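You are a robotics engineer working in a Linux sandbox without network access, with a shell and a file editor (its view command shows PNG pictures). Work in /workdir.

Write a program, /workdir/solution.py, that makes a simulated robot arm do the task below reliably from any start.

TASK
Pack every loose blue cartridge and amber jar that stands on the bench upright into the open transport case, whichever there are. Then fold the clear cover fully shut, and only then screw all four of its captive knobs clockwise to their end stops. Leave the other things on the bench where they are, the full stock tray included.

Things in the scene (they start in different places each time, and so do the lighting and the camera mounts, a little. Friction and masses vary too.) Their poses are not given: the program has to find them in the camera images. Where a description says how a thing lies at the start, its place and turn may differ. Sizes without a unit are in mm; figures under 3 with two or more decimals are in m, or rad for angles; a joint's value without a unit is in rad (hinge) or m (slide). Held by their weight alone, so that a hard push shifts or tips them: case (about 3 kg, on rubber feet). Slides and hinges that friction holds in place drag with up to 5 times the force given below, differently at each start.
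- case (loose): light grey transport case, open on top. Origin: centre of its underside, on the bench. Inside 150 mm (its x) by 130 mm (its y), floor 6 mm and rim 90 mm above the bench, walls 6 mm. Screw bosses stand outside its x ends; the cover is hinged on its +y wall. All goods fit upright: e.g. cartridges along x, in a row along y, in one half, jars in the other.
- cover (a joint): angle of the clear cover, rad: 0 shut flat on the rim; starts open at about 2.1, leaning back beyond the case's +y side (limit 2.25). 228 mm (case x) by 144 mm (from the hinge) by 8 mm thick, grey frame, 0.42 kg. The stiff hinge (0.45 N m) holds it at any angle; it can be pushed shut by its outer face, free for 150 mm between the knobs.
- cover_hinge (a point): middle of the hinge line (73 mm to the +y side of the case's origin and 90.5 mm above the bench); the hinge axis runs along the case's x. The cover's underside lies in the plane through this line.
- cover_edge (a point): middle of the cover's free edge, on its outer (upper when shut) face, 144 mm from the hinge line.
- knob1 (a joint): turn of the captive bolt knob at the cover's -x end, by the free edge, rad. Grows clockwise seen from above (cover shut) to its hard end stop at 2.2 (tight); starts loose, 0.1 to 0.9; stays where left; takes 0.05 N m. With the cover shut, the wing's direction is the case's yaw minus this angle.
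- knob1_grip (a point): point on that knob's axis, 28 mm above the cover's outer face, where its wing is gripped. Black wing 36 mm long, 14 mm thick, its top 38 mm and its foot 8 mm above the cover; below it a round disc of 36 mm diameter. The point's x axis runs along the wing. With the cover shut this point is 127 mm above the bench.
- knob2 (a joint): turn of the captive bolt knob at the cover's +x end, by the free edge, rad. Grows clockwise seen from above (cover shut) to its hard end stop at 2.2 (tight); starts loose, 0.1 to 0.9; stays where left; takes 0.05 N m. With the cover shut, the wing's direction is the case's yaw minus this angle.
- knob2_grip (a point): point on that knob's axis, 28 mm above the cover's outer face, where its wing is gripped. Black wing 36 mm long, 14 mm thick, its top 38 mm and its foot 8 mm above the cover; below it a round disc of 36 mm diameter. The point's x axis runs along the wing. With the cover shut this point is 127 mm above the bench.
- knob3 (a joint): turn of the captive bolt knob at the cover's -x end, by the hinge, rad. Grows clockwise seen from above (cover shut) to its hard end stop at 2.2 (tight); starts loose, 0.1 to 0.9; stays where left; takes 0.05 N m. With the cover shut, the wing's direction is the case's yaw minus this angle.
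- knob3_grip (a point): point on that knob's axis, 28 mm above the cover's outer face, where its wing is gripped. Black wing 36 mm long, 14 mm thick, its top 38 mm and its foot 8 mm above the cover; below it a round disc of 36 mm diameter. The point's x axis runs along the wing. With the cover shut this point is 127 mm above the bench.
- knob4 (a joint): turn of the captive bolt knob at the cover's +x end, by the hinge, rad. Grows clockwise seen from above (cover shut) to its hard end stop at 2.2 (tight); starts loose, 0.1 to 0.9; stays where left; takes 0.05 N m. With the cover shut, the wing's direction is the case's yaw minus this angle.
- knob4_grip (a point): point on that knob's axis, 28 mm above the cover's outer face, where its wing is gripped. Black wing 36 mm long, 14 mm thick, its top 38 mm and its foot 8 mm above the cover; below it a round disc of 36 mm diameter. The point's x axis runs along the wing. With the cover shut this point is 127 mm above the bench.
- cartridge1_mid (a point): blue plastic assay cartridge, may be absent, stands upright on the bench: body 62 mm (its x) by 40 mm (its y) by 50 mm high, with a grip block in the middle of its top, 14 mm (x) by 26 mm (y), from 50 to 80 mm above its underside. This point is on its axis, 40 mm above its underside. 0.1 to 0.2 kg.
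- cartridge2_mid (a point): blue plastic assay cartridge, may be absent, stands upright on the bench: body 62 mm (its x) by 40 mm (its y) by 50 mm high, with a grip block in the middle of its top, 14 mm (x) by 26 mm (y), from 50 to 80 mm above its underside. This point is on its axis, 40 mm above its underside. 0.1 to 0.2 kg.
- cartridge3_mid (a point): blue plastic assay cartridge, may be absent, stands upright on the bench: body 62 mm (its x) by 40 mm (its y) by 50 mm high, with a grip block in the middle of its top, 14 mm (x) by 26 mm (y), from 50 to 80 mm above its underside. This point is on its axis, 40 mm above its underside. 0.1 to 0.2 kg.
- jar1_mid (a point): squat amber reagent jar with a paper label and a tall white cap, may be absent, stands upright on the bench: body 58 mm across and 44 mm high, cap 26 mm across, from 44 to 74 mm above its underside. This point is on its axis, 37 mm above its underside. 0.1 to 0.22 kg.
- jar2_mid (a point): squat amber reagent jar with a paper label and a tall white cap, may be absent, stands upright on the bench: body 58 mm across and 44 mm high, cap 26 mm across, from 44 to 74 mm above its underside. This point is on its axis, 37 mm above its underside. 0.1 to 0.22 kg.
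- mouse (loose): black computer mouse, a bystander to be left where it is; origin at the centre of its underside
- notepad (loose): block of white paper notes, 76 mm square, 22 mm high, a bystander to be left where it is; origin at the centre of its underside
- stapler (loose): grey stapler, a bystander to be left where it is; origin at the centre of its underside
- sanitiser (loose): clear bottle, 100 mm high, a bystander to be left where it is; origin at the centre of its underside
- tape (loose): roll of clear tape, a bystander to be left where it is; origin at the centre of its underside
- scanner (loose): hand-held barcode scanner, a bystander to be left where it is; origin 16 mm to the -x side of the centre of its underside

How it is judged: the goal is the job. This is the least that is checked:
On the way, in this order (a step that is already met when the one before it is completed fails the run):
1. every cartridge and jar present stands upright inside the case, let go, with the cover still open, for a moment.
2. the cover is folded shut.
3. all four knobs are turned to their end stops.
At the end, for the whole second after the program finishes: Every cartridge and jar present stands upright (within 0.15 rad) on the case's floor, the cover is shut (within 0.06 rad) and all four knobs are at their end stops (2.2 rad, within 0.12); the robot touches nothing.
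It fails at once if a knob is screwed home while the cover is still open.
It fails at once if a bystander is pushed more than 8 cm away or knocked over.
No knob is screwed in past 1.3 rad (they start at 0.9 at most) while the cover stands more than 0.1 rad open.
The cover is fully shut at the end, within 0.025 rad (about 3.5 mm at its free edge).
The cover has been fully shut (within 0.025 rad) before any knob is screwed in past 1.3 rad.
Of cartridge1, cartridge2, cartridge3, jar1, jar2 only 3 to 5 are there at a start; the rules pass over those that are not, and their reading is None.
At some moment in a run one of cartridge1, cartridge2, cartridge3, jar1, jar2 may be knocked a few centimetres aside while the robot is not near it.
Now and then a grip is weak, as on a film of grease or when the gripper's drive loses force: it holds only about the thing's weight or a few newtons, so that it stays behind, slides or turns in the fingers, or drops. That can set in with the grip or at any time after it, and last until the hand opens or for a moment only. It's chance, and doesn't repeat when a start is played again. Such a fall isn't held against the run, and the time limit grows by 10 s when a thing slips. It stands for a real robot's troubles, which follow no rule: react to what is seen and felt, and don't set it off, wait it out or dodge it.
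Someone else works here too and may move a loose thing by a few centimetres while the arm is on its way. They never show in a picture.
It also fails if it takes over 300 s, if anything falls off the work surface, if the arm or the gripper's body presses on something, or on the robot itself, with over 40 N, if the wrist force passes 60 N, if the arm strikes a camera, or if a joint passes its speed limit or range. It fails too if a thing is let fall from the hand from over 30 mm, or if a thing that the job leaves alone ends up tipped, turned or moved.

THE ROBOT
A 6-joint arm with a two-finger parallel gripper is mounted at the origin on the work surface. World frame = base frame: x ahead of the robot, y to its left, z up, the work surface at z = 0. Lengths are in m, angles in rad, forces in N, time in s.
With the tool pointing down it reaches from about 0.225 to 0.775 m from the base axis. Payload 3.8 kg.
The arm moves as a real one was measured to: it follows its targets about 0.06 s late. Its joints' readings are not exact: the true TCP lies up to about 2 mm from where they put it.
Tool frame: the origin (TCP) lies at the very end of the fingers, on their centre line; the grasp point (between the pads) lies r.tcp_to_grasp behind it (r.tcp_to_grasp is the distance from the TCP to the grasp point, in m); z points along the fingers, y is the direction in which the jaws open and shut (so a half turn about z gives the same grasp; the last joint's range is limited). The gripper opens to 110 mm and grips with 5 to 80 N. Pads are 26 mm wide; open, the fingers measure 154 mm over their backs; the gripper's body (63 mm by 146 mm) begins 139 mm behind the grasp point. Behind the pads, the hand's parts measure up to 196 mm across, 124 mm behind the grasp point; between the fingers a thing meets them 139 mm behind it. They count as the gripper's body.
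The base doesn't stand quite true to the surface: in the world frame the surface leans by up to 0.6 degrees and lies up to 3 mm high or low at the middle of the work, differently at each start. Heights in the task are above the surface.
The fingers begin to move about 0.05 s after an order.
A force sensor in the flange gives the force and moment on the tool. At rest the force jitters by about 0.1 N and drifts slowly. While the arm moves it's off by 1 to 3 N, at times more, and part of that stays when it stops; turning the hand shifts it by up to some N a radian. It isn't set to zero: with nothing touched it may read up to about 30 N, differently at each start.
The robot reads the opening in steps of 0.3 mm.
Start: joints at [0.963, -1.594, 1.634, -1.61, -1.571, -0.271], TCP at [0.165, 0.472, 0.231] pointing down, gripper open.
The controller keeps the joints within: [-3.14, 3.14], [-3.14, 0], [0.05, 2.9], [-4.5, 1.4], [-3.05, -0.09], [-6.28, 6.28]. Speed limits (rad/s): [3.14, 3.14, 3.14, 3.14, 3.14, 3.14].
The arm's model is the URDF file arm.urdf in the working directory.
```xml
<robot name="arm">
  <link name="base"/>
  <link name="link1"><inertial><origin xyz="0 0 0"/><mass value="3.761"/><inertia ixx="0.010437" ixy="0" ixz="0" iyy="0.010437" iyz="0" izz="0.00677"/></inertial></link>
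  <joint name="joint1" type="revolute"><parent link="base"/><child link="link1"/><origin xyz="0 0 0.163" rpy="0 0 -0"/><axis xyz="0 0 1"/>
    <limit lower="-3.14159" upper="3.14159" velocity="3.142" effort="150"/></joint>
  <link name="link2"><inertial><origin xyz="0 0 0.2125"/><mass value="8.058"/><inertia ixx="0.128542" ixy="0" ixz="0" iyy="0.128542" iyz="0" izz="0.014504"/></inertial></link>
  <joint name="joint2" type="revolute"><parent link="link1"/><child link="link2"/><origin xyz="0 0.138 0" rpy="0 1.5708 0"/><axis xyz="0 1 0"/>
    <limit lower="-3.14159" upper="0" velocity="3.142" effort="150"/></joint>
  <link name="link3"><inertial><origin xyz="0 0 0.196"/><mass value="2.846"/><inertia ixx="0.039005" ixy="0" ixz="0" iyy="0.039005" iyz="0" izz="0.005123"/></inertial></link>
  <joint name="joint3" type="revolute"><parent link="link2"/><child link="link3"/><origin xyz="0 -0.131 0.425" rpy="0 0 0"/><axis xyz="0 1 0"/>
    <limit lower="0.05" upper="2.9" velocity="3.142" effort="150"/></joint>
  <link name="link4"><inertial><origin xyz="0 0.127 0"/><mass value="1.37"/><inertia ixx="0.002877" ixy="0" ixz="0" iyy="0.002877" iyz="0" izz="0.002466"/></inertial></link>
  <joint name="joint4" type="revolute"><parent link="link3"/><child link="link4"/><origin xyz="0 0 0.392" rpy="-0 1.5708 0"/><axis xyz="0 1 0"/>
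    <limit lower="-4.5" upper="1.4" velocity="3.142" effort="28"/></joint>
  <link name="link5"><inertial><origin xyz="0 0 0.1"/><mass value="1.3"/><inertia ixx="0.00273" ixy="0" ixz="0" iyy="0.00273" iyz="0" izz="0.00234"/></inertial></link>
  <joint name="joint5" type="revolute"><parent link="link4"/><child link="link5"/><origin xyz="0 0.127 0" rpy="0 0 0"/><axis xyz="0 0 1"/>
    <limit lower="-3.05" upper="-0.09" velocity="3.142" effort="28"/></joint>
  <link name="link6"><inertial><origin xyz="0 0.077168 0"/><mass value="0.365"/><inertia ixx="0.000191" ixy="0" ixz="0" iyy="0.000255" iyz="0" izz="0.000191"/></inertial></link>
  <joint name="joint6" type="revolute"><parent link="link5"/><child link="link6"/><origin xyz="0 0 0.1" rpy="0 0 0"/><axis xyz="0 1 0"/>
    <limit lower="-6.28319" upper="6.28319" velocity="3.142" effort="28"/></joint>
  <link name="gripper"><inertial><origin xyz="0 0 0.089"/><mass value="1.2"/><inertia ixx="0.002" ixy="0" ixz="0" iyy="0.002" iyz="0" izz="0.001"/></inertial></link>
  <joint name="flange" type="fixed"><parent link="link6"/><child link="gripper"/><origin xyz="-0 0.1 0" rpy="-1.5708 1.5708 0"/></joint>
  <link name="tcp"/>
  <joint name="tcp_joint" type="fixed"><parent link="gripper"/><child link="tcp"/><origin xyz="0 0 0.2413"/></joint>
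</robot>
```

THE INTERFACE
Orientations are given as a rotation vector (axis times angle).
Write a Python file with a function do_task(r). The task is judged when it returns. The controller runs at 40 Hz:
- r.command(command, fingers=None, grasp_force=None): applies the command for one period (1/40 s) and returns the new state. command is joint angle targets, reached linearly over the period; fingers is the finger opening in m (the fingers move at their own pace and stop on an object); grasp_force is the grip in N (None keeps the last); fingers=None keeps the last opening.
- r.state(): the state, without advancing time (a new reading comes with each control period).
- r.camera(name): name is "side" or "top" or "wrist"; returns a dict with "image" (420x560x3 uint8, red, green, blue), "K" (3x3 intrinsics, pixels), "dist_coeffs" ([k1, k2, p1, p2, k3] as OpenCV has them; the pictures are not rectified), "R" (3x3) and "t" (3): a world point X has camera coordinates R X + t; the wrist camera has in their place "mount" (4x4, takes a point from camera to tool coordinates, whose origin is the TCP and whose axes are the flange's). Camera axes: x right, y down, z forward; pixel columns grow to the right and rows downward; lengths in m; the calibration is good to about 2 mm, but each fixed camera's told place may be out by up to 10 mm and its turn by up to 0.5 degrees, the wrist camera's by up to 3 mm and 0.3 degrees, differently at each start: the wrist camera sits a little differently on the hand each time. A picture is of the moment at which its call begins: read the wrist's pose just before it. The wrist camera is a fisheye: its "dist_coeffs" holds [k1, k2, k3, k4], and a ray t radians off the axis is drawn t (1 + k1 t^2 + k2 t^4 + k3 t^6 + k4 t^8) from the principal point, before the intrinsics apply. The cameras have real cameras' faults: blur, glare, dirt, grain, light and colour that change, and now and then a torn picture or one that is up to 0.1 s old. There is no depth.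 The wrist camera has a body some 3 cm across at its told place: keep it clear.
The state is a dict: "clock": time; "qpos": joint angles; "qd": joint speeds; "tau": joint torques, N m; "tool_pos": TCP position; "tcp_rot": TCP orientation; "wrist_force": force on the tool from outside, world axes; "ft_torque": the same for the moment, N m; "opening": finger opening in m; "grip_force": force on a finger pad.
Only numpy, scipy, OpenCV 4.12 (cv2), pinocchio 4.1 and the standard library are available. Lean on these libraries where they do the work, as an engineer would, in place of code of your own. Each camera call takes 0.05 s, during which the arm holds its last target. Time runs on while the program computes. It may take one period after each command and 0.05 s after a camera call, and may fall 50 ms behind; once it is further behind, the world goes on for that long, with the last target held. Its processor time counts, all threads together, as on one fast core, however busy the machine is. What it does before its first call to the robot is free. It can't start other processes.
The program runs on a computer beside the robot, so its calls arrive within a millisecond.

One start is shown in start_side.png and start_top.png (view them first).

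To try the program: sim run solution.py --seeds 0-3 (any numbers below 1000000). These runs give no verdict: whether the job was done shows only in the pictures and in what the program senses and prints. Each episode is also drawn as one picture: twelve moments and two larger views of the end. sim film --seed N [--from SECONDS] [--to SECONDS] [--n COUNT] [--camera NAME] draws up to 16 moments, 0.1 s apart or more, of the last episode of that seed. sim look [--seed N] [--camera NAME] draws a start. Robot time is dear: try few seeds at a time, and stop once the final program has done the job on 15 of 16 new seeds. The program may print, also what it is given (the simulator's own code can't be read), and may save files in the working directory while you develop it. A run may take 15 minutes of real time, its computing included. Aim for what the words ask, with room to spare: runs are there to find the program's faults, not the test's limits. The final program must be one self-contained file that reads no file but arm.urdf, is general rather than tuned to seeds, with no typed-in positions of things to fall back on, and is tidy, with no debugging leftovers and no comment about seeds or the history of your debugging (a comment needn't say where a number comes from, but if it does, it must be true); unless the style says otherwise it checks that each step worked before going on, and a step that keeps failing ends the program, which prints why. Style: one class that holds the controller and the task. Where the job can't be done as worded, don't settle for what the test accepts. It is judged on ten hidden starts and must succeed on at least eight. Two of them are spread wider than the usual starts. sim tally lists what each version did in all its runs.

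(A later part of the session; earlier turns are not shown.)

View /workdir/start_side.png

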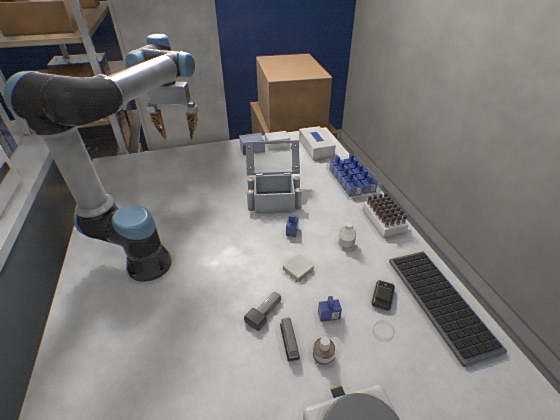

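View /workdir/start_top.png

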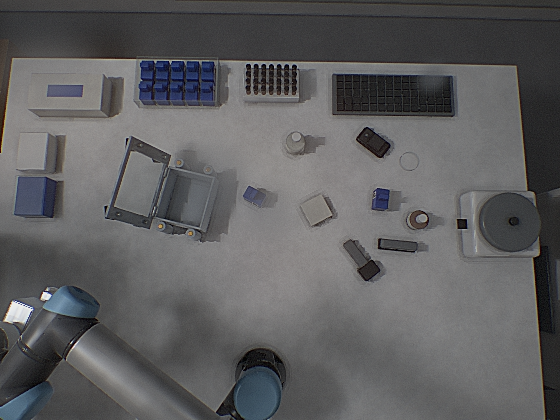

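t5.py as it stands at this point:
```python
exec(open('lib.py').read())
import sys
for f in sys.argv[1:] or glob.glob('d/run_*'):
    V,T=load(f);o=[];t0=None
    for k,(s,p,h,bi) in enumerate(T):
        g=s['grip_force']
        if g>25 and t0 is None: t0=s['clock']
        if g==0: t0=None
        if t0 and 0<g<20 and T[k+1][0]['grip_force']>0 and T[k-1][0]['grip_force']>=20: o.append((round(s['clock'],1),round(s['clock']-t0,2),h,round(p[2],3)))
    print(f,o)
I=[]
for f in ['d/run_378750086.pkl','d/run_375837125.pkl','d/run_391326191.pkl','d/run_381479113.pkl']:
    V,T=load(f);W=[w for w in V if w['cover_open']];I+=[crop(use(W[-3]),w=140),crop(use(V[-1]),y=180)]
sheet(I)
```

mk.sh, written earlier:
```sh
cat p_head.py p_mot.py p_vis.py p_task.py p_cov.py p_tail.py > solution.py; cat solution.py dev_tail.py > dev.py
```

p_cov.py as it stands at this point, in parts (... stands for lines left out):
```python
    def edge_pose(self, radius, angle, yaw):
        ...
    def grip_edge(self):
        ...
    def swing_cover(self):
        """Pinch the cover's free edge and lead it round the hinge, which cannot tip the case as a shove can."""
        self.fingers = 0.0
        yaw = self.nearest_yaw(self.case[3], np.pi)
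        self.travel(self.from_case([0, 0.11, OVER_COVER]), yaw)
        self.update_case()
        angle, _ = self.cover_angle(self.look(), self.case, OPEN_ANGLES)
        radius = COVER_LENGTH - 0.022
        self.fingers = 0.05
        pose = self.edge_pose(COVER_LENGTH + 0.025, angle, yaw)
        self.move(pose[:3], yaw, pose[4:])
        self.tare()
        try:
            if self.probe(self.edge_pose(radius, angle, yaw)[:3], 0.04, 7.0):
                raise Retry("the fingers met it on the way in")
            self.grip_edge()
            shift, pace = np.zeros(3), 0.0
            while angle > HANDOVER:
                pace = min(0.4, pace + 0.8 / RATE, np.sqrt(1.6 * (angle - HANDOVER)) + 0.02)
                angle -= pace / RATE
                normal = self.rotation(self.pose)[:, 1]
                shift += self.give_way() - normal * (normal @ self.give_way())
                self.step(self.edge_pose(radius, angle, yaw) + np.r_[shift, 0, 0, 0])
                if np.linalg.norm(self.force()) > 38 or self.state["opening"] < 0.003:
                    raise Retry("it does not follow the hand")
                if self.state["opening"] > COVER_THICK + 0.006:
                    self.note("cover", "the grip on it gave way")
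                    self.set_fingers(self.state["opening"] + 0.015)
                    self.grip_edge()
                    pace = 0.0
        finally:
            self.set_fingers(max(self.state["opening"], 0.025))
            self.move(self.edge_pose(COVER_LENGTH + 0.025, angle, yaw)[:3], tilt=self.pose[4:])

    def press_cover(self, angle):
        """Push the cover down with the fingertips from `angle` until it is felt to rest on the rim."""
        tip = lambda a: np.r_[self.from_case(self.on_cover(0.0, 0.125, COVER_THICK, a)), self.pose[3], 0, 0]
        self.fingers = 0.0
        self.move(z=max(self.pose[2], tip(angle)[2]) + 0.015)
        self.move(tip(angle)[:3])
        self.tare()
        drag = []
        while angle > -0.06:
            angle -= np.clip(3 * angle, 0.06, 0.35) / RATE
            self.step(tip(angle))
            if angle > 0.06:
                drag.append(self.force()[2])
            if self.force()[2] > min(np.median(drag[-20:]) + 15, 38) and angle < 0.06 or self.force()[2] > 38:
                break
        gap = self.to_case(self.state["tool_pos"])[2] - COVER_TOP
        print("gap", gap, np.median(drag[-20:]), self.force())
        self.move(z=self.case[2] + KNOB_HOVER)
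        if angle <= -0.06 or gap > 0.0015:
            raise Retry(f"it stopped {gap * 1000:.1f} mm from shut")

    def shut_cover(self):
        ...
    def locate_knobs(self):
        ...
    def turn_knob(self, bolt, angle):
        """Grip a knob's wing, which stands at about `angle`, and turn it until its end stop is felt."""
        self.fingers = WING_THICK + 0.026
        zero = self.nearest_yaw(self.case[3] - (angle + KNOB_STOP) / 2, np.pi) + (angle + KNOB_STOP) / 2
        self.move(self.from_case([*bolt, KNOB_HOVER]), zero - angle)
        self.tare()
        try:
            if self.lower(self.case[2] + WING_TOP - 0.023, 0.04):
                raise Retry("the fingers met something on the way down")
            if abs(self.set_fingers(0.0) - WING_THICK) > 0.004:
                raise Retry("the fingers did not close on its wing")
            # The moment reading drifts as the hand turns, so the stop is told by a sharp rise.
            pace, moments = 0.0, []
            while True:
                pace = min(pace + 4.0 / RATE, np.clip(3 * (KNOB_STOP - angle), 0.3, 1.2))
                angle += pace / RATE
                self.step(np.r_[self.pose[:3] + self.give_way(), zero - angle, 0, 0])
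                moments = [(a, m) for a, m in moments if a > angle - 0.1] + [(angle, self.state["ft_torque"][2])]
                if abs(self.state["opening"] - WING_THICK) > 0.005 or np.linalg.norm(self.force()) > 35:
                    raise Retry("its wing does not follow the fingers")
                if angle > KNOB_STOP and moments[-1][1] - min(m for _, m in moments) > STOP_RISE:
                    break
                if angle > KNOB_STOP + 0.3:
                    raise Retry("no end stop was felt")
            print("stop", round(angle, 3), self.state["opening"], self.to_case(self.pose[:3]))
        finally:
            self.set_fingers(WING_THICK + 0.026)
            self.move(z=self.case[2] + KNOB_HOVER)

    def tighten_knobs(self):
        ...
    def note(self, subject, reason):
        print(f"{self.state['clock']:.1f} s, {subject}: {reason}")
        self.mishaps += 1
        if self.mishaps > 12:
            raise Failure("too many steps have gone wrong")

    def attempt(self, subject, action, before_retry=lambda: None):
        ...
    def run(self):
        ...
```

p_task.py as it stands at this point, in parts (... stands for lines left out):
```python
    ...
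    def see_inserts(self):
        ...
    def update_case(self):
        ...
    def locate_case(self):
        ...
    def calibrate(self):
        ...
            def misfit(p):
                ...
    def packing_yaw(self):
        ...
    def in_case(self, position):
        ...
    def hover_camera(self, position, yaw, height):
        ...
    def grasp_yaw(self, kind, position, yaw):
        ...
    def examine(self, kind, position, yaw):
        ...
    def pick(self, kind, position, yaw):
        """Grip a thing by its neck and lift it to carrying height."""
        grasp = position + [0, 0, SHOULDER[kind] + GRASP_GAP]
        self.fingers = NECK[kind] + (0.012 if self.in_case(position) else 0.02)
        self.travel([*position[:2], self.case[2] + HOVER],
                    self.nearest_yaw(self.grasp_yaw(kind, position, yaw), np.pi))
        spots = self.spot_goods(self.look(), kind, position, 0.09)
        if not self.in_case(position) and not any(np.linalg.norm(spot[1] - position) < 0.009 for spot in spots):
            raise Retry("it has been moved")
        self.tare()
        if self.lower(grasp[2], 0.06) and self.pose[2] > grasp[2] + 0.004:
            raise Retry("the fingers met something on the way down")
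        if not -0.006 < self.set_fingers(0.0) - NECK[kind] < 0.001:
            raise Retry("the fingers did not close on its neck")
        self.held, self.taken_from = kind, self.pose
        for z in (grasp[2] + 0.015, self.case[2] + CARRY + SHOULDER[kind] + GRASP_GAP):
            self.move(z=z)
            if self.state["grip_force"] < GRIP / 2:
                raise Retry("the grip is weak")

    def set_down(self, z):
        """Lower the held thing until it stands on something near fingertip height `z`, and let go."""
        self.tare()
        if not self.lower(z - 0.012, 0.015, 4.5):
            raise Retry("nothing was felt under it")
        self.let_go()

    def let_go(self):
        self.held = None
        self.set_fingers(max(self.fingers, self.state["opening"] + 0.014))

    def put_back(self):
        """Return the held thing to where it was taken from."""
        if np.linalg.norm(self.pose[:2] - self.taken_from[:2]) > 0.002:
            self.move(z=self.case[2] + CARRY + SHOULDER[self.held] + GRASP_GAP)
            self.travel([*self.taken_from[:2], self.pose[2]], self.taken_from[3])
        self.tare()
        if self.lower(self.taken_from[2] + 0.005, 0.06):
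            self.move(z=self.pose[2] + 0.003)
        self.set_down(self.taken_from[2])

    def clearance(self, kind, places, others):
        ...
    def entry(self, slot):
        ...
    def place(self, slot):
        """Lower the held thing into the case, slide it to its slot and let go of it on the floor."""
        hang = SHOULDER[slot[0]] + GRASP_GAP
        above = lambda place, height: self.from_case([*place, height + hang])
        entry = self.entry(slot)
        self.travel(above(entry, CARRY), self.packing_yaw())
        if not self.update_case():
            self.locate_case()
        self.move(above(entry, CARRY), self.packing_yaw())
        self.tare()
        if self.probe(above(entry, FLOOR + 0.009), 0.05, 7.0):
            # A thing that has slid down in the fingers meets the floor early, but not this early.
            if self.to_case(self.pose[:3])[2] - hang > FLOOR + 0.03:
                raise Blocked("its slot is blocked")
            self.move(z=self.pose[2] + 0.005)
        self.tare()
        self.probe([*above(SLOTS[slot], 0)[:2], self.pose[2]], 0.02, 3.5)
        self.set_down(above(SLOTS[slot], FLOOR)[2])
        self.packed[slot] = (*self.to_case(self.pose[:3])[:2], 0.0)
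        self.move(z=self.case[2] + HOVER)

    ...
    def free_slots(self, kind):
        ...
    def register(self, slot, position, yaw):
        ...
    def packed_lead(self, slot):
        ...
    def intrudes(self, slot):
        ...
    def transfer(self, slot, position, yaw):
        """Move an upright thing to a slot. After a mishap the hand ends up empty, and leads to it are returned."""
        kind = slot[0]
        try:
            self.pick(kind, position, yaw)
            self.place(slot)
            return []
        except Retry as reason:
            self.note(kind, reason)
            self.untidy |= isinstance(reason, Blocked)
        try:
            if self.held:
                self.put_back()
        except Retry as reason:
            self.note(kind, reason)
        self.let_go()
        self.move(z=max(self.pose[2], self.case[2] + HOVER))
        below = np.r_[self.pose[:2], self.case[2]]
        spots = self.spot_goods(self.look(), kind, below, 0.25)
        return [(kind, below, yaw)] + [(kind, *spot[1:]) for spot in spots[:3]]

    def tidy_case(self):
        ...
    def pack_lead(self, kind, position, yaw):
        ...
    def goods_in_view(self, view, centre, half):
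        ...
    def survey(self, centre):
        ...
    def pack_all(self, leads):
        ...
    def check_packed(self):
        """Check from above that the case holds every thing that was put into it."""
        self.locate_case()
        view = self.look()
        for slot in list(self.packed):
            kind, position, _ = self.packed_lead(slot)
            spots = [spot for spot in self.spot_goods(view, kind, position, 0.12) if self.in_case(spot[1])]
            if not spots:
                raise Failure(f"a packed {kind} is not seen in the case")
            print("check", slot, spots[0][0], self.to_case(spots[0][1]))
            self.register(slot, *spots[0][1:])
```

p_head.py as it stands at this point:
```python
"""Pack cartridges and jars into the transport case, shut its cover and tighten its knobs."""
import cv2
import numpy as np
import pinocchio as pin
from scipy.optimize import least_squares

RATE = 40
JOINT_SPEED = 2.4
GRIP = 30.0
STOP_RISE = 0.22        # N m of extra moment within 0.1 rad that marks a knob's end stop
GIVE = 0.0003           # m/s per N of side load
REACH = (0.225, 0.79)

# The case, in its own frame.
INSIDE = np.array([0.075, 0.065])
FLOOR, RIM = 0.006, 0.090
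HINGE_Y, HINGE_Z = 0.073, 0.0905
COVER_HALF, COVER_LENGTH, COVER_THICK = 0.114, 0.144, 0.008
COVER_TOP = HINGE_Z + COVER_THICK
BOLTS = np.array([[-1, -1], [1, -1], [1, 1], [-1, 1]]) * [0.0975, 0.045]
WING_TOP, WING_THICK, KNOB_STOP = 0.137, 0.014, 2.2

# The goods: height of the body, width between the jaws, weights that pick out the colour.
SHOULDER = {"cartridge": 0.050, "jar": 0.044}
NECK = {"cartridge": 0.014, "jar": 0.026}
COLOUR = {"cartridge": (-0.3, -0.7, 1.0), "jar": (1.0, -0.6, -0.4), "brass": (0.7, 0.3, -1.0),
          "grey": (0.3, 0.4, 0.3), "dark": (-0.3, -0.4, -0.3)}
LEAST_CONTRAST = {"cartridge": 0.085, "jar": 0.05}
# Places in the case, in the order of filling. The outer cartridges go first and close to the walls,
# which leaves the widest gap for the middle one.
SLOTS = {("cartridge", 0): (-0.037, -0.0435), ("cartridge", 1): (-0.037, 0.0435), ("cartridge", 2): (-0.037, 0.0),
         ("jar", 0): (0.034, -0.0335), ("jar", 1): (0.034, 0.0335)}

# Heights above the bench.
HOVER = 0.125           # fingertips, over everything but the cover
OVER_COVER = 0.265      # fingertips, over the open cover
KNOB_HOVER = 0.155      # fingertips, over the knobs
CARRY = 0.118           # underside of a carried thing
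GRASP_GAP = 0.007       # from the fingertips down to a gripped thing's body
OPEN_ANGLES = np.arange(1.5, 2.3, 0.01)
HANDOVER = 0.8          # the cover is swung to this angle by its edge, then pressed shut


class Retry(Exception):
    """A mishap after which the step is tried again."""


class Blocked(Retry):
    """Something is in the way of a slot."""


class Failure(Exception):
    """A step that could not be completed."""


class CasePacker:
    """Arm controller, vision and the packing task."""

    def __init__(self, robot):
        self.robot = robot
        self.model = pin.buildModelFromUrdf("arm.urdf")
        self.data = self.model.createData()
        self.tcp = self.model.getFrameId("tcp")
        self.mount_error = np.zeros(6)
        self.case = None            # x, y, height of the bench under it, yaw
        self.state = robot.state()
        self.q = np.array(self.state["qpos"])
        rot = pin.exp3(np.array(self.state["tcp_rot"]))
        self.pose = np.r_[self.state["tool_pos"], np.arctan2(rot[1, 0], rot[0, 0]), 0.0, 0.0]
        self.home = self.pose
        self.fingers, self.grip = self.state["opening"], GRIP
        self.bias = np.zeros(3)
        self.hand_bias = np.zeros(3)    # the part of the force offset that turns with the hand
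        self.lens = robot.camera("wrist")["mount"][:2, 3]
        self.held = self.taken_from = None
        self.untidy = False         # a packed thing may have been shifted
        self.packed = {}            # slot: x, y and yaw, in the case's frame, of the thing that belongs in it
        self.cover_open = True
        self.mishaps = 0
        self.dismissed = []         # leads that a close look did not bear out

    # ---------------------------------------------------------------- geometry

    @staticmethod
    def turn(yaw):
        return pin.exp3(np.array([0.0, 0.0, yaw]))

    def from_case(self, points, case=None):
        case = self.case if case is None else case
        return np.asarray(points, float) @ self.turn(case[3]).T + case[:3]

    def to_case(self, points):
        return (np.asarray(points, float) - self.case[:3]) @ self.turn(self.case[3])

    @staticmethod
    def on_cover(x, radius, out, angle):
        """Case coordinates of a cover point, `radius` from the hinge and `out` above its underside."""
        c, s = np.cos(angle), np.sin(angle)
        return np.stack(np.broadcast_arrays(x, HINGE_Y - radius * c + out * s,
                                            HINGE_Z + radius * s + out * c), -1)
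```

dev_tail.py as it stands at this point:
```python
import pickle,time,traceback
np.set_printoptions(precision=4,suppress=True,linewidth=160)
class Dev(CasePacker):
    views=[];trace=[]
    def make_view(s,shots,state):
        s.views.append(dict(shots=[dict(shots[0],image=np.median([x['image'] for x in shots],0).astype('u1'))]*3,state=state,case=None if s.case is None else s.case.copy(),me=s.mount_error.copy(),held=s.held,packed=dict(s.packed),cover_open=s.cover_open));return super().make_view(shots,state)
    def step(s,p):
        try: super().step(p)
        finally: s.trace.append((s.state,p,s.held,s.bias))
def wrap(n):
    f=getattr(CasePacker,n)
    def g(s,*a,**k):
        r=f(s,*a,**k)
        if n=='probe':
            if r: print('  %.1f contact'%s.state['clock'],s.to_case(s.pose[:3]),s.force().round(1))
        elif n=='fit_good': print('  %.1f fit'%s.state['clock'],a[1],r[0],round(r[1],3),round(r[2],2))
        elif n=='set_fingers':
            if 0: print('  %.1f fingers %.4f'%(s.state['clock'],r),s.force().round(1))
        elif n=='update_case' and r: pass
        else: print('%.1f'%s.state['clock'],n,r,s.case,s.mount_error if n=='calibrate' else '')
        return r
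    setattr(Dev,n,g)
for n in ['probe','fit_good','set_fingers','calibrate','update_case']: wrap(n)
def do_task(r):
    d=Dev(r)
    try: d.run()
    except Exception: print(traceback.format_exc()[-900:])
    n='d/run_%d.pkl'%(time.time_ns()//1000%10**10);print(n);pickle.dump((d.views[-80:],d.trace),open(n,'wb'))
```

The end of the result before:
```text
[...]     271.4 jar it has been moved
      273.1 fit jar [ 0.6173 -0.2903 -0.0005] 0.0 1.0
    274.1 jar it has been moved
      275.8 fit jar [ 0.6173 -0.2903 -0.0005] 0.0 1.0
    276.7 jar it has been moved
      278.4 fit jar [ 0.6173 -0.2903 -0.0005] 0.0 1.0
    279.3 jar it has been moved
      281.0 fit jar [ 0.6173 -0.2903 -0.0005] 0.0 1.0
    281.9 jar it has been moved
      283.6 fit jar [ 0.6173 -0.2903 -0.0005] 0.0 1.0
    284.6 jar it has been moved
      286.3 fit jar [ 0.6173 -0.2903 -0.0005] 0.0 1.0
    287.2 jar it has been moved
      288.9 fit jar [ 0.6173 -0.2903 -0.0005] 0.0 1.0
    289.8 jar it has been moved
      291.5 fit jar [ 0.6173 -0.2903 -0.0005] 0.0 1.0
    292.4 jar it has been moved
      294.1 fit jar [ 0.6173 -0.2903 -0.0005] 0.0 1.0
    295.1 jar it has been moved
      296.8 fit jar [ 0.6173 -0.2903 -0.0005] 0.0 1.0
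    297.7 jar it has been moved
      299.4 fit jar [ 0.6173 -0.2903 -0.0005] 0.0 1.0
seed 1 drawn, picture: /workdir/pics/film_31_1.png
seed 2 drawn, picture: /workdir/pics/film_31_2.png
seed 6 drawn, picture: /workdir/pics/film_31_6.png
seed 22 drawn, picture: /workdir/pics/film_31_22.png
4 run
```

```bash
cd /workdir; sed -i "/^CasePacker.note/d; s/plan\['k'\]=4/plan['k']=7/" inj2_tail.py; sed -i 's/self.mishaps > 12/self.mishaps > 10/' p_cov.py; sh mk.sh; (cat dev.py; echo "WINDOW=(0.3,2.0)"; cat inj2_tail.py) > inj2.py; sim run inj2.py --seeds 2,8,9,12 | grep -v "^ *$"
```

```text
seed 2: ran (40.44 s, 0.34 s of it while the program computed)
  peaks (forces smoothed over 0.04 s; joint_speed as a share of its limit): {'wrist_N': 7.71, 'joint_speed': 0.72}; upsets: ['cartridge1 was moved 19 mm at 12.7 s']
  printed:
      10.8 contact [0.     0.     0.0061] [-1.   0.   6.6]
    11.4 calibrate None [ 0.5404  0.0358 -0.0005 -0.2029] [-0.0011 -0.001  -0.0003 -0.0003 -0.0009 -0.0001]
      12.1 fit cartridge [ 0.5381 -0.1174 -0.0005] 0.118 1.0
    DROP cartridge 16.4 [-0.035  -0.0355  0.175 ] v 0.0
    16.8 s, cartridge: it slipped from the fingers
      18.4 fit cartridge [0.4941 0.0041 0.0055] 2.825 0.92
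      26.5 contact [-0.037  -0.0435  0.0627] [-4.6  0.2 12.2]
      29.2 fit cartridge [ 0.4348 -0.1093 -0.0005] 1.413 1.0
    DROP cartridge 33.6 [-0.0573 -0.0797  0.175 ] v 0.26
    34.0 s, cartridge: it slipped from the fingers
      36.1 fit cartridge [ 0.4479 -0.0466 -0.0005] 2.154 0.38
      37.4 fit cartridge [ 0.463  -0.0205 -0.0005] 2.249 0.75
      38.2 fit cartridge [ 0.4569 -0.031  -0.0005] 2.229 0.54
      39.0 fit cartridge [ 0.4598 -0.026  -0.0005] 2.24 0.33
    Traceback (most recent call last):
      File "/workdir/inj2.py", line 983, in do_task
        try: d.run()
             ~~~~~^^
      File "/workdir/inj2.py", line 946, in run
        self.pack_all(leads)
        ~~~~~~~~~~~~~^^^^^^^
      File "/workdir/inj2.py", line 769, in pack_all
        leads += self.pack_lead(*lead)
                 ~~~~~~~~~~~~~~^^^^^^^
      File "/workdir/inj2.py", line 734, in pack_lead
        found = self.examine(kind, position, yaw)
      File "/workdir/inj2.py", line 598, in examine
        raise Failure(f"the {kind} at {position[:2].round(2)} does not stand upright")
    program.Failure: the cartridge at [ 0.46 -0.02] does not stand upright
    d/run_1408999992.pkl
seed 8: ran (80.7 s, 0.35 s of it while the program computed)
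  peaks (forces smoothed over 0.04 s; joint_speed as a share of its limit): {'wrist_N': 19.44, 'joint_speed': 0.68}; upsets: ['jar2 knocked at 17.2 s', 'cartridge1 was moved 16 mm at 33.5 s']
  printed:
      10.8 contact [0.     0.     0.0049] [-1.6 -0.1  8.2]
    11.4 calibrate None [ 0.5717  0.1117 -0.0014  0.1462] [ 0.0006 -0.0023  0.0009 -0.     -0.0023 -0.0002]
      12.7 fit cartridge [ 0.5081 -0.1217 -0.0014] 2.212 1.0
    DROP cartridge 17.8 [-0.035  -0.0355  0.175 ] v 0.0
    18.1 s, cartridge: it slipped from the fingers
      21.7 fit cartridge [0.5458 0.0956 0.0046] 2.916 1.0
      31.7 contact [-0.037   0.      0.0628] [-0.3  2.2  9.9]
      34.1 fit cartridge [ 0.4606 -0.309  -0.0014] -0.092 1.0
      34.8 fit cartridge [ 0.4607 -0.3088 -0.0014] -0.094 1.0
    DROP cartridge 39.9 [-0.037  -0.0425  0.175 ] v 0.0
    40.3 s, cartridge: it slipped from the fingers
      42.0 fit cartridge [0.5968 0.0733 0.0046] 0.151 0.67
      44.2 contact [ 0.0199 -0.0413  0.0738] [3.6 0.4 4.7]
    44.2 s, cartridge: the fingers met something on the way down
      46.2 fit cartridge [0.6025 0.0739 0.0046] 0.163 0.92
      48.6 contact [ 0.0257 -0.0415  0.0675] [-6.8 -0.7 28.6]
    48.6 s, cartridge: the fingers met something on the way down
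      50.6 fit cartridge [0.6026 0.074  0.0046] 0.16 0.94
      53.0 contact [ 0.0258 -0.0414  0.0675] [-5.4 -0.2 28.9]
    53.0 s, cartridge: the fingers met something on the way down
      55.0 fit cartridge [0.6024 0.074  0.0046] 0.163 0.92
      57.4 contact [ 0.0256 -0.0413  0.0675] [-5.4 -0.8 28.1]
    57.4 s, cartridge: the fingers met something on the way down
      59.4 fit cartridge [0.6024 0.074  0.0046] 0.166 0.88
      61.8 contact [ 0.0256 -0.0414  0.0675] [-6.   0.1 28.9]
    61.8 s, cartridge: the fingers met something on the way down
      63.8 fit cartridge [0.6022 0.074  0.0046] 0.162 0.88
      66.2 contact [ 0.0254 -0.0413  0.0675] [-6.  -0.2 28.4]
    66.2 s, cartridge: the fingers met something on the way down
      68.2 fit cartridge [0.6024 0.0741 0.0046] 0.167 0.9
      70.6 contact [ 0.0256 -0.0413  0.0675] [-5.6  0.2 28.9]
    70.6 s, cartridge: the fingers met something on the way down
      72.6 fit cartridge [0.6021 0.074  0.0046] 0.158 0.83
      75.0 contact [ 0.0253 -0.0414  0.0675] [-6.   0.3 28.9]
    75.0 s, cartridge: the fingers met something on the way down
      77.0 fit cartridge [0.6018 0.0738 0.0046] 0.161 0.9
      79.4 contact [ 0.025  -0.0414  0.0675] [-6.   0.4 28.6]
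    79.4 s, cartridge: the fingers met something on the way down
    Retry: the fingers met something on the way down
    During handling of the above exception, another exception occurred:
    Traceback (most recent call last):
      File "/workdir/inj2.py", line 983, in do_task
        try: d.run()
             ~~~~~^^
      File "/workdir/inj2.py", line 946, in run
        self.pack_all(leads)
        ~~~~~~~~~~~~~^^^^^^^
      File "/workdir/inj2.py", line 769, in pack_all
        leads += self.pack_lead(*lead)
                 ~~~~~~~~~~~~~~^^^^^^^
      File "/workdir/inj2.py", line 743, in pack_lead
        return self.transfer(slot, *self.packed_lead(slot)[1:]) if self.intrudes(slot) else []
               ~~~~~~~~~~~~~^^^^^^^^^^^^^^^^^^^^^^^^^^^^^^^^^^^
      File "/workdir/inj2.py", line 704, in transfer
        self.note(kind, reason)
        ~~~~~~~~~^^^^^^^^^^^^^^
      File "/workdir/inj2.py", line 930, in note
        raise Failure("too many steps have gone wrong")
    program.Failure: too many steps have gone wrong
    d/run_1454751426.pkl
seed 9: ran (123.01 s, 0.51 s of it while the program computed)
  peaks (forces smoothed over 0.04 s; joint_speed as a share of its limit): {'wrist_N': 20.57, 'joint_speed': 0.75}; upsets: ['cartridge1 was moved 22 mm at 13.7 s', 'jar2 knocked at 43.2 s']
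  printed:
      10.6 contact [0.     0.     0.0047] [-2.3  0.1  8.3]
    11.2 calibrate None [ 0.5335  0.1942 -0.0027  0.1424] [ 0.0012 -0.0002  0.0007  0.0003  0.0004  0.0001]
      12.3 fit jar [ 0.4885 -0.1032 -0.0027] 0.0 1.0
    DROP jar 17.6 [ 0.034  -0.0265  0.169 ] v 0.0
    17.9 s, jar: it slipped from the fingers
      19.5 fit jar [0.5213 0.1624 0.0033] 0.0 0.4
      20.3 fit jar [0.5195 0.162  0.0033] 0.0 0.44
      21.7 fit cartridge [ 0.699  -0.0747 -0.0027] 0.166 1.0
      28.3 contact [-0.035  -0.0355  0.1202] [-5.  -1.  30.9]
    28.3 s, cartridge: its slot is blocked
      32.7 contact [ 0.1276 -0.2892  0.0568] [0.6 0.7 5.7]
      37.2 fit cartridge [ 0.6986 -0.0749 -0.0027] 0.163 1.0
    DROP cartridge 42.5 [-0.035  -0.0355  0.175 ] v 0.0
    42.8 s, cartridge: it slipped from the fingers
      46.6 fit cartridge [0.497  0.1662 0.0033] -0.096 0.96
      57.0 contact [-0.037  -0.0435  0.0631] [1.  1.2 7.1]
      59.2 fit cartridge [ 0.6097 -0.1751 -0.0027] 2.437 1.0
      59.9 fit cartridge [ 0.6094 -0.1752 -0.0027] 2.442 1.0
    DROP cartridge 64.1 [ 0.0005 -0.2088  0.175 ] v 0.51
    64.4 s, cartridge: it slipped from the fingers
      66.1 fit cartridge [ 0.555   0.0608 -0.0027] 2.864 1.0
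      67.1 fit cartridge [ 0.5551  0.0602 -0.0027] 2.859 1.0
      73.3 contact [-0.035   0.0355  0.1201] [-6.6 -0.8 32.2]
    73.3 s, cartridge: its slot is blocked
      77.3 contact [ 0.003  -0.136   0.0566] [-3.3  0.7 13.4]
      80.8 fit cartridge [0.5025 0.1455 0.0033] 0.138 0.85
      81.8 fit cartridge [ 0.5552  0.0602 -0.0027] 2.859 1.0
    DROP cartridge 87.1 [-0.035   0.0355  0.16  ] v 0.05
    87.4 s, cartridge: it slipped from the fingers
      90.9 fit cartridge [0.4802 0.2237 0.0033] 0.132 0.77
      92.6 contact [-0.0481  0.0365  0.1145] [ 3.6 -0.7 18.4]
    92.6 s, cartridge: the fingers met something on the way down
      94.3 fit cartridge [0.4914 0.2461 0.0033] 3.164 0.48
      95.3 fit cartridge [0.4843 0.2339 0.0033] 0.166 0.88
      97.7 fit jar [ 0.5479 -0.2469 -0.0027] 0.0 0.98
      98.5 fit jar [ 0.5469 -0.2461 -0.0027] 0.0 1.0
      109.9 contact [ 0.034  -0.0335  0.0555] [-0.4  1.7  8.5]
      112.9 fit cartridge [ 0.4968 -0.3789 -0.0027] 1.109 1.0
    DROP cartridge 117.6 [-0.0732 -0.255   0.175 ] v 0.52
    117.8 s, cartridge: it slipped from the fingers
      119.6 fit cartridge [ 0.5006  0.0462 -0.0027] 0.541 0.58
      120.7 fit cartridge [ 0.5008  0.0451 -0.0027] 0.537 0.58
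      121.5 fit cartridge [ 0.5016  0.0442 -0.0027] 0.521 0.4
    Traceback (most recent call last):
      File "/workdir/inj2.py", line 983, in do_task
        try: d.run()
             ~~~~~^^
      File "/workdir/inj2.py", line 946, in run
        self.pack_all(leads)
        ~~~~~~~~~~~~~^^^^^^^
      File "/workdir/inj2.py", line 769, in pack_all
        leads += self.pack_lead(*lead)
                 ~~~~~~~~~~~~~~^^^^^^^
      File "/workdir/inj2.py", line 734, in pack_lead
        found = self.examine(kind, position, yaw)
      File "/workdir/inj2.py", line 598, in examine
        raise Failure(f"the {kind} at {position[:2].round(2)} does not stand upright")
    program.Failure: the cartridge at [0.5  0.04] does not stand upright
    d/run_1500077848.pkl
seed 12: ran (25.35 s, 0.4 s of it while the program computed)
  peaks (forces smoothed over 0.04 s; joint_speed as a share of its limit): {'wrist_N': 6.07, 'joint_speed': 0.68}; upsets: ['cartridge2 knocked at 18.0 s']
  printed:
      10.9 contact [0.     0.     0.0049] [-2.4  0.2  8. ]
    11.5 calibrate None [0.5711 0.0563 0.0009 0.2111] [ 0.0022 -0.0012  0.0018  0.004  -0.0024  0.    ]
      12.9 fit cartridge [ 0.5109 -0.1975  0.0009] 1.129 1.0
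    DROP cartridge 17.3 [-0.0572 -0.093   0.175 ] v 0.41
    17.6 s, cartridge: it slipped from the fingers
      19.5 fit cartridge [ 0.5914 -0.1095  0.0009] 2.348 0.69
      21.2 fit cartridge [ 0.59   -0.1262  0.0009] 0.825 0.58
      23.1 fit cartridge [ 0.5906 -0.1269  0.0009] 0.833 0.56
      23.9 fit cartridge [ 0.5903 -0.1269  0.0009] 0.827 0.58
    Traceback (most recent call last):
      File "/workdir/inj2.py", line 983, in do_task
        try: d.run()
             ~~~~~^^
      File "/workdir/inj2.py", line 946, in run
        self.pack_all(leads)
        ~~~~~~~~~~~~~^^^^^^^
      File "/workdir/inj2.py", line 769, in pack_all
        leads += self.pack_lead(*lead)
                 ~~~~~~~~~~~~~~^^^^^^^
      File "/workdir/inj2.py", line 734, in pack_lead
        found = self.examine(kind, position, yaw)
      File "/workdir/inj2.py", line 598, in examine
        raise Failure(f"the {kind} at {position[:2].round(2)} does not stand upright")
    program.Failure: the cartridge at [ 0.59 -0.13] does not stand upright
    d/run_1399371508.pkl
seed 2 drawn, picture: /workdir/pics/film_35_2.png
seed 8 drawn, picture: /workdir/pics/film_35_8.png
seed 9 drawn, picture: /workdir/pics/film_35_9.png
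seed 12 drawn, picture: /workdir/pics/film_35_12.png
4 run
```

```bash
cd /workdir; cat > t6.py <<'E'
exec(open('lib.py').read())
I=[]
def at(V,t): return min(V,key=lambda w:abs(w['state']['clock']+.15-t))
for f,ts in [('1408999992',[18.4,37.4]),('1454751426',[21.7,42,50.6]),('1500077848',[19.5,46.6,66.1,90.9,120.7]),('1399371508',[19.5,23.1])]:
    V,T=load('d/run_%s.pkl'%f)
    for t in ts: I.append(crop(use(at(V,t)),x=280,y=175,w=170))
sheet(I)
E
python3 t6.py
```

View /workdir/m.png

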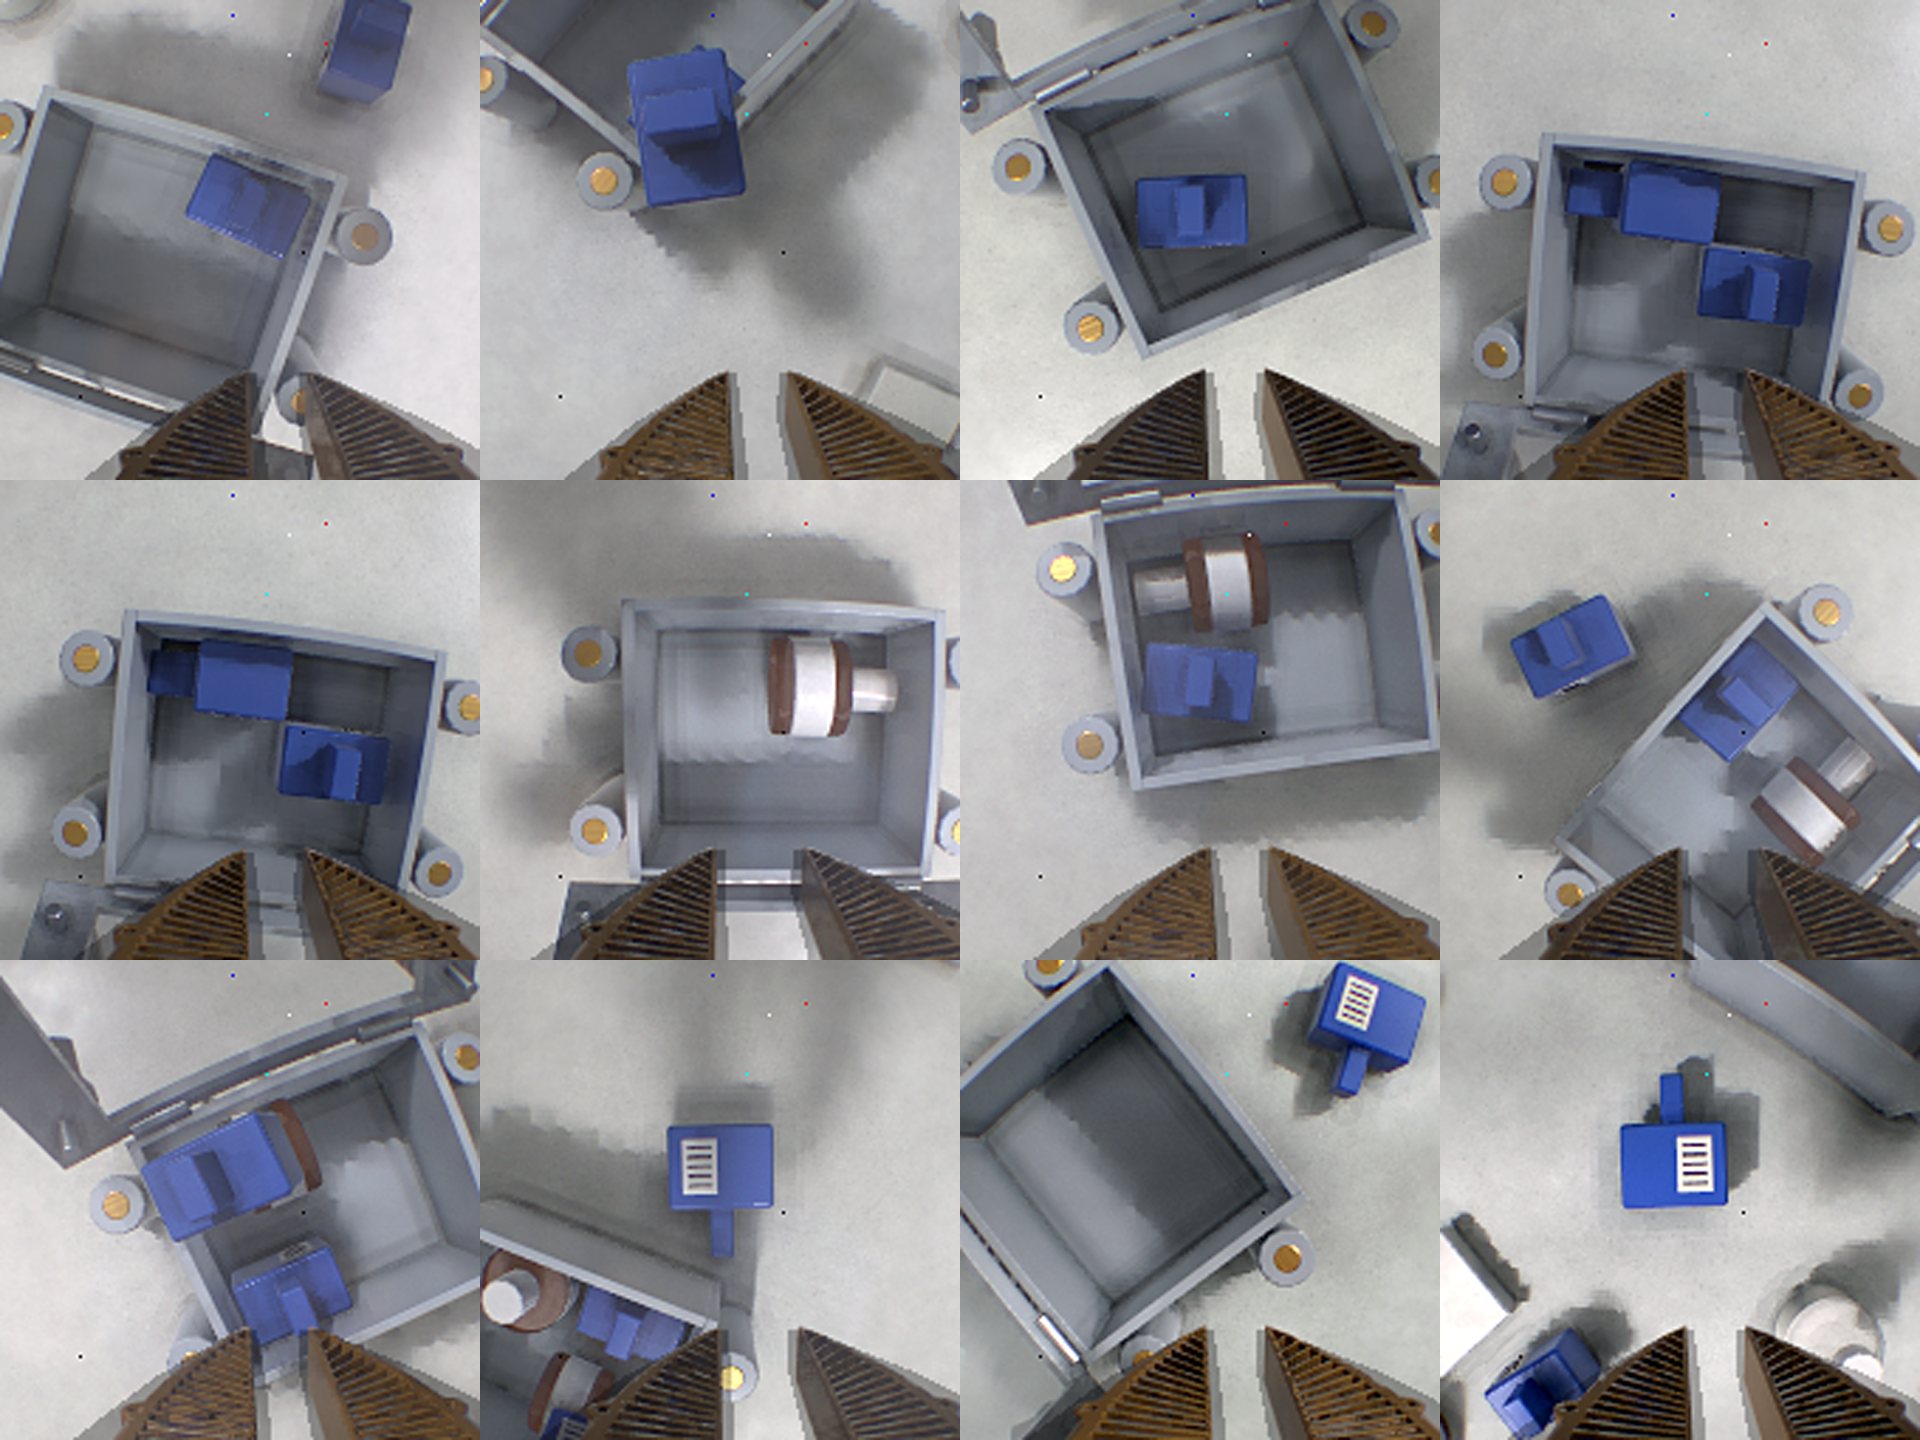

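```bash
cd /workdir; mkdir -p keep; mv d/run_14* d/run_15* d/run_13* keep/; rm -f d/run_*; python3 - <<'E'
s=open('p_task.py').read()
s=s.replace('''        spots = self.spot_goods(self.look(), kind, position, 0.09)
        if not self.in_case(position) and not any(np.linalg.norm(spot[1] - position) < 0.009 for spot in spots):
            raise Retry("it has been moved")
''','''        if not self.in_case(position) and np.linalg.norm(position - self.doubted) > 0.002:
            spots = self.spot_goods(self.look(), kind, position, 0.09)
            if not any(np.linalg.norm(spot[1] - position) < 0.009 for spot in spots):
                self.doubted = position
                raise Retry("it is not seen where it was measured")
''')
s=s.replace('''        if self.lower(self.taken_from[2] + 0.005, 0.06):
            self.move(z=self.pose[2] + 0.003)
        self.set_down(self.taken_from[2])
''','''        self.lower(self.taken_from[2] + 0.03, 0.1)
        self.lower(self.taken_from[2], 0.03, 5.0)
''')
s=s.replace('''        if self.probe(above(entry, FLOOR + 0.009), 0.05, 7.0):''','''        if self.probe(above(entry, FLOOR + 0.028), 0.05, 7.0) or self.probe(above(entry, FLOOR + 0.009), 0.03, 7.0):''')
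i=s.index("    def set_down(");j=s.index("    def let_go(")
s=s[:i]+s[j:]
s=s.replace('''        self.set_down(above(SLOTS[slot], FLOOR)[2])
''','''        self.tare()
        if not self.lower(above(SLOTS[slot], FLOOR - 0.012)[2], 0.015, 4.5):
            raise Retry("the case's floor was not felt under it")
        self.let_go()
''')
s=s.replace('''        self.set_fingers(max(self.fingers, self.state["opening"] + 0.014))''','''        self.set_fingers(NECK[kind] + 0.012)''').replace("def let_go(self):","def let_go(self, kind):")
s=s.replace('''        self.let_go()
        self.packed''','''        self.let_go(slot[0])
        self.packed''').replace("self.let_go()","self.let_go(kind)")
s=s.replace('''            print("check", slot, spots[0][0], self.to_case(spots[0][1]))
''','')
open('p_task.py','w').write(s)
s=open('p_head.py').read()
s=s.replace("        self.untidy =","        self.doubted = np.zeros(3)  # a measured place that the last look before gripping did not confirm\n        self.untidy =")
open('p_head.py','w').write(s)
s=open('p_cov.py').read()
s=s.replace("gap > 0.0015","gap > 0.001").replace('''print("gap", gap, np.median(drag[-20:]), self.force())''','''print("gap", round(gap, 4), round(np.median(drag[-20:]), 1))''')
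s=s.replace('''print("stop", round(angle, 3), self.state["opening"], self.to_case(self.pose[:3]))''','''print("stop", round(angle, 3), end=" ")''')
open('p_cov.py','w').write(s)
s=open('dev_tail.py').read()
s=s.replace("if r: print('  %.1f contact'","if r and (np.linalg.norm(s.force())>18 or s.held and s.to_case(s.pose[:3])[2]>.068): print('  %.1f contact'").replace("elif n=='fit_good': print(","elif n=='fit_good':\n            if r[2]<.9: print(")
open('dev_tail.py','w').write(s)
E
sh mk.sh; sim run dev.py --seeds 2,30-36; python3 t5.py d/run_* 2>/dev/null
```

```text
seed 2: ran (111.98 s, 0.66 s of it while the program computed)
  peaks (forces smoothed over 0.04 s; joint_speed as a share of its limit): {'wrist_N': 24.17, 'joint_speed': 0.73}; upsets: ['cartridge1 was moved 19 mm at 12.7 s', 'jar1 knocked at 59.4 s']
  printed:
    11.4 calibrate None [ 0.5404  0.0358 -0.0005 -0.203 ] [-0.0011 -0.001  -0.0003 -0.0004 -0.0009 -0.0001]
    47.5 s, jar: it is not seen where it was measured
    gap -0.0015 5.0
    knobs [ 0.0003 -0.0007  0.     -0.0021] 0.90625
    angles [0.64 0.26 0.32 0.12]
    stop 2.235 stop 2.253 stop 2.26 stop 2.248 knobs [-0.0002 -0.0001  0.     -0.0009] 0.921875
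    angles [2.18 2.2  2.24 2.16]
    Done in 110 s: 4 things packed, cover shut, knobs at their stops
    d/run_1661087820.pkl
seed 30: ran (110.57 s, 0.69 s of it while the program computed)
  peaks (forces smoothed over 0.04 s; joint_speed as a share of its limit): {'wrist_N': 21.77, 'joint_speed': 0.71}
  printed:
    11.1 calibrate None [ 0.5026  0.0968 -0.002   0.0499] [-0.0001 -0.0009 -0.0013  0.004  -0.0005 -0.0002]
      32.4 contact [-0.037  -0.0435  0.0602] [-7.1  1.1 17.1]
    gap -0.0007 5.0
    knobs [0.0003 0.0004 0.     0.0009] 0.890625
    angles [0.78 0.4  0.44 0.22]
    stop 2.248 stop 2.258 stop 2.275 stop 2.265 knobs [ 0.0004  0.0001  0.     -0.0031] 0.890625
    angles [2.12 2.22 2.18 2.14]
    Done in 109 s: 4 things packed, cover shut, knobs at their stops
    d/run_1660165898.pkl
seed 31: ran (122.7 s, 0.97 s of it while the program computed)
  peaks (forces smoothed over 0.04 s; joint_speed as a share of its limit): {'wrist_N': 22.6, 'joint_speed': 0.75}; upsets: ['cartridge1 was moved 18 mm at 12.5 s', 'jar2 knocked at 40.0 s']
  printed:
    11.0 calibrate None [ 0.466   0.1659  0.0012 -0.0139] [ 0.0027  0.0005  0.0009 -0.0019 -0.0015  0.0005]
    gap -0.0013 5.4
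    knobs [ 0.0006 -0.0005  0.     -0.0006] 0.921875
    angles [0.12 0.12 0.86 0.22]
    stop 2.248 stop 2.24 stop 2.245 stop 2.235 knobs [-0.      0.0002  0.     -0.0012] 0.859375
    angles [2.14 2.2  2.2  2.18]
    Done in 121 s: 4 things packed, cover shut, knobs at their stops
    d/run_1668456479.pkl
seed 32: ran (104.0 s, 0.68 s of it while the program computed)
  peaks (forces smoothed over 0.04 s; joint_speed as a share of its limit): {'wrist_N': 21.56, 'joint_speed': 0.7}; upsets: ['jar2 knocked at 40.6 s']
  printed:
    11.0 calibrate None [ 0.4849  0.1325  0.0012 -0.0895] [ 0.0011 -0.0016  0.0008  0.0029 -0.0009 -0.0004]
    27.7 s, jar: it slipped from the fingers
    gap -0.0031 6.0
    knobs [ 0.0005 -0.0008  0.     -0.0012] 0.828125
    angles [0.82 0.88 0.76 0.58]
    stop 2.258 stop 2.265 stop 2.258 stop 2.258 knobs [-0.0004  0.0002  0.     -0.0028] 0.90625
    angles [2.14 2.24 2.22 2.16]
    Done in 102 s: 3 things packed, cover shut, knobs at their stops
    d/run_1677023621.pkl
seed 33: ran (110.92 s, 0.7 s of it while the program computed)
  peaks (forces smoothed over 0.04 s; joint_speed as a share of its limit): {'wrist_N': 18.74, 'joint_speed': 0.75}; upsets: ['cartridge1 was moved 18 mm at 12.5 s', 'cartridge1 knocked at 62.9 s']
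  printed:
    11.3 calibrate None [ 0.5168  0.0999 -0.002  -0.1229] [ 0.0038 -0.0013 -0.0001  0.002  -0.0002  0.    ]
    gap -0.0024 2.8
    knobs [ 0.0008 -0.0001  0.      0.0033] 0.796875
    angles [0.4  0.72 0.26 0.56]
    stop 2.28 stop 2.27 stop 2.253 stop 2.268 knobs [-0.0002  0.0001  0.     -0.0046] 0.859375
    angles [2.16 2.18 2.2  2.14]
    Done in 109 s: 4 things packed, cover shut, knobs at their stops
    d/run_1764073860.pkl
seed 34: ran (112.46 s, 0.93 s of it while the program computed)
  peaks (forces smoothed over 0.04 s; joint_speed as a share of its limit): {'wrist_N': 22.35, 'joint_speed': 0.71}
  printed:
    10.9 calibrate None [ 0.4354  0.1829 -0.0027  0.0803] [-0.0002 -0.0027  0.0004 -0.0015 -0.0025 -0.0004]
      21.0 contact [ 0.034  -0.0335  0.0576] [-5.6 -0.4 18.4]
    26.1 s, cartridge: the grip is weak
    26.6 s, cartridge: it slipped from the fingers
      38.0 contact [-0.037  -0.0435  0.0639] [-6.4 -1.5 17.4]
      51.2 contact [-0.037   0.0435  0.0643] [-6.3 -0.9 17.7]
    gap -0.0029 5.6
    knobs [-0.0002  0.0003  0.      0.0042] 0.84375
    angles [0.72 0.84 0.52 0.84]
    stop 2.27 stop 2.278 stop 2.258 stop 2.278 knobs [ 0.0003 -0.0001  0.     -0.0039] 0.890625
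    angles [2.16 2.22 2.22 2.16]
    Done in 111 s: 3 things packed, cover shut, knobs at their stops
    d/run_1761329582.pkl
seed 35: ran (120.88 s, 0.66 s of it while the program computed)
  peaks (forces smoothed over 0.04 s; joint_speed as a share of its limit): {'wrist_N': 23.71, 'joint_speed': 0.73}; upsets: ['cartridge1 was moved 22 mm at 22.0 s']
  printed:
    11.0 calibrate None [0.5339 0.1398 0.001  0.229 ] [-0.0006 -0.0006 -0.0018  0.0032 -0.001  -0.0001]
      68.5 contact [-0.037  0.     0.065] [-6.1 -0.8 17. ]
    gap -0.0013 5.7
    knobs [ 0.0005 -0.0001  0.      0.0004] 0.84375
    angles [0.12 0.44 0.72 0.8 ]
    stop 2.27 stop 2.245 stop 2.255 stop 2.26 knobs [-0.0003  0.0001  0.     -0.0053] 0.90625
    angles [2.2 2.2 2.2 2.2]
    Done in 119 s: 5 things packed, cover shut, knobs at their stops
    d/run_1784047052.pkl
seed 36: ran (120.03 s, 0.83 s of it while the program computed)
  peaks (forces smoothed over 0.04 s; joint_speed as a share of its limit): {'wrist_N': 22.0, 'joint_speed': 0.71}; upsets: ['cartridge2 knocked at 61.2 s']
  printed:
    10.9 calibrate None [ 0.4797  0.1537  0.0007 -0.0434] [ 0.0018 -0.0004 -0.0011  0.0008  0.0003  0.    ]
    gap -0.0028 5.6
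    knobs [-0.0006  0.0006  0.      0.0034] 0.875
    angles [0.54 0.56 0.28 0.86]
    stop 2.293 stop 2.283 stop 2.265 stop 2.29 knobs [ 0.0003 -0.0004  0.     -0.0066] 0.890625
    angles [2.2  2.26 2.2  2.2 ]
    Done in 118 s: 4 things packed, cover shut, knobs at their stops
    d/run_1796710094.pkl
seed 2 drawn, picture: /workdir/pics/film_43_2.png
seed 30 drawn, picture: /workdir/pics/film_43_30.png
seed 31 drawn, picture: /workdir/pics/film_43_31.png
seed 32 drawn, picture: /workdir/pics/film_43_32.png
seed 33 drawn, picture: /workdir/pics/film_43_33.png
seed 34 drawn, picture: /workdir/pics/film_43_34.png
seed 35 drawn, picture: /workdir/pics/film_43_35.png
seed 36 drawn, picture: /workdir/pics/film_43_36.png
8 run
d/run_1660165898.pkl []
d/run_1661087820.pkl []
d/run_1668456479.pkl []
d/run_1677023621.pkl []
d/run_1761329582.pkl [(25.9, 0.2, 'cartridge', np.float64(0.055))]
d/run_1764073860.pkl [(32.0, 5.82, 'cartridge', np.float64(0.07))]
d/run_1784047052.pkl []
d/run_1796710094.pkl [(28.2, 0.75, 'cartridge', np.float64(0.156))]
```

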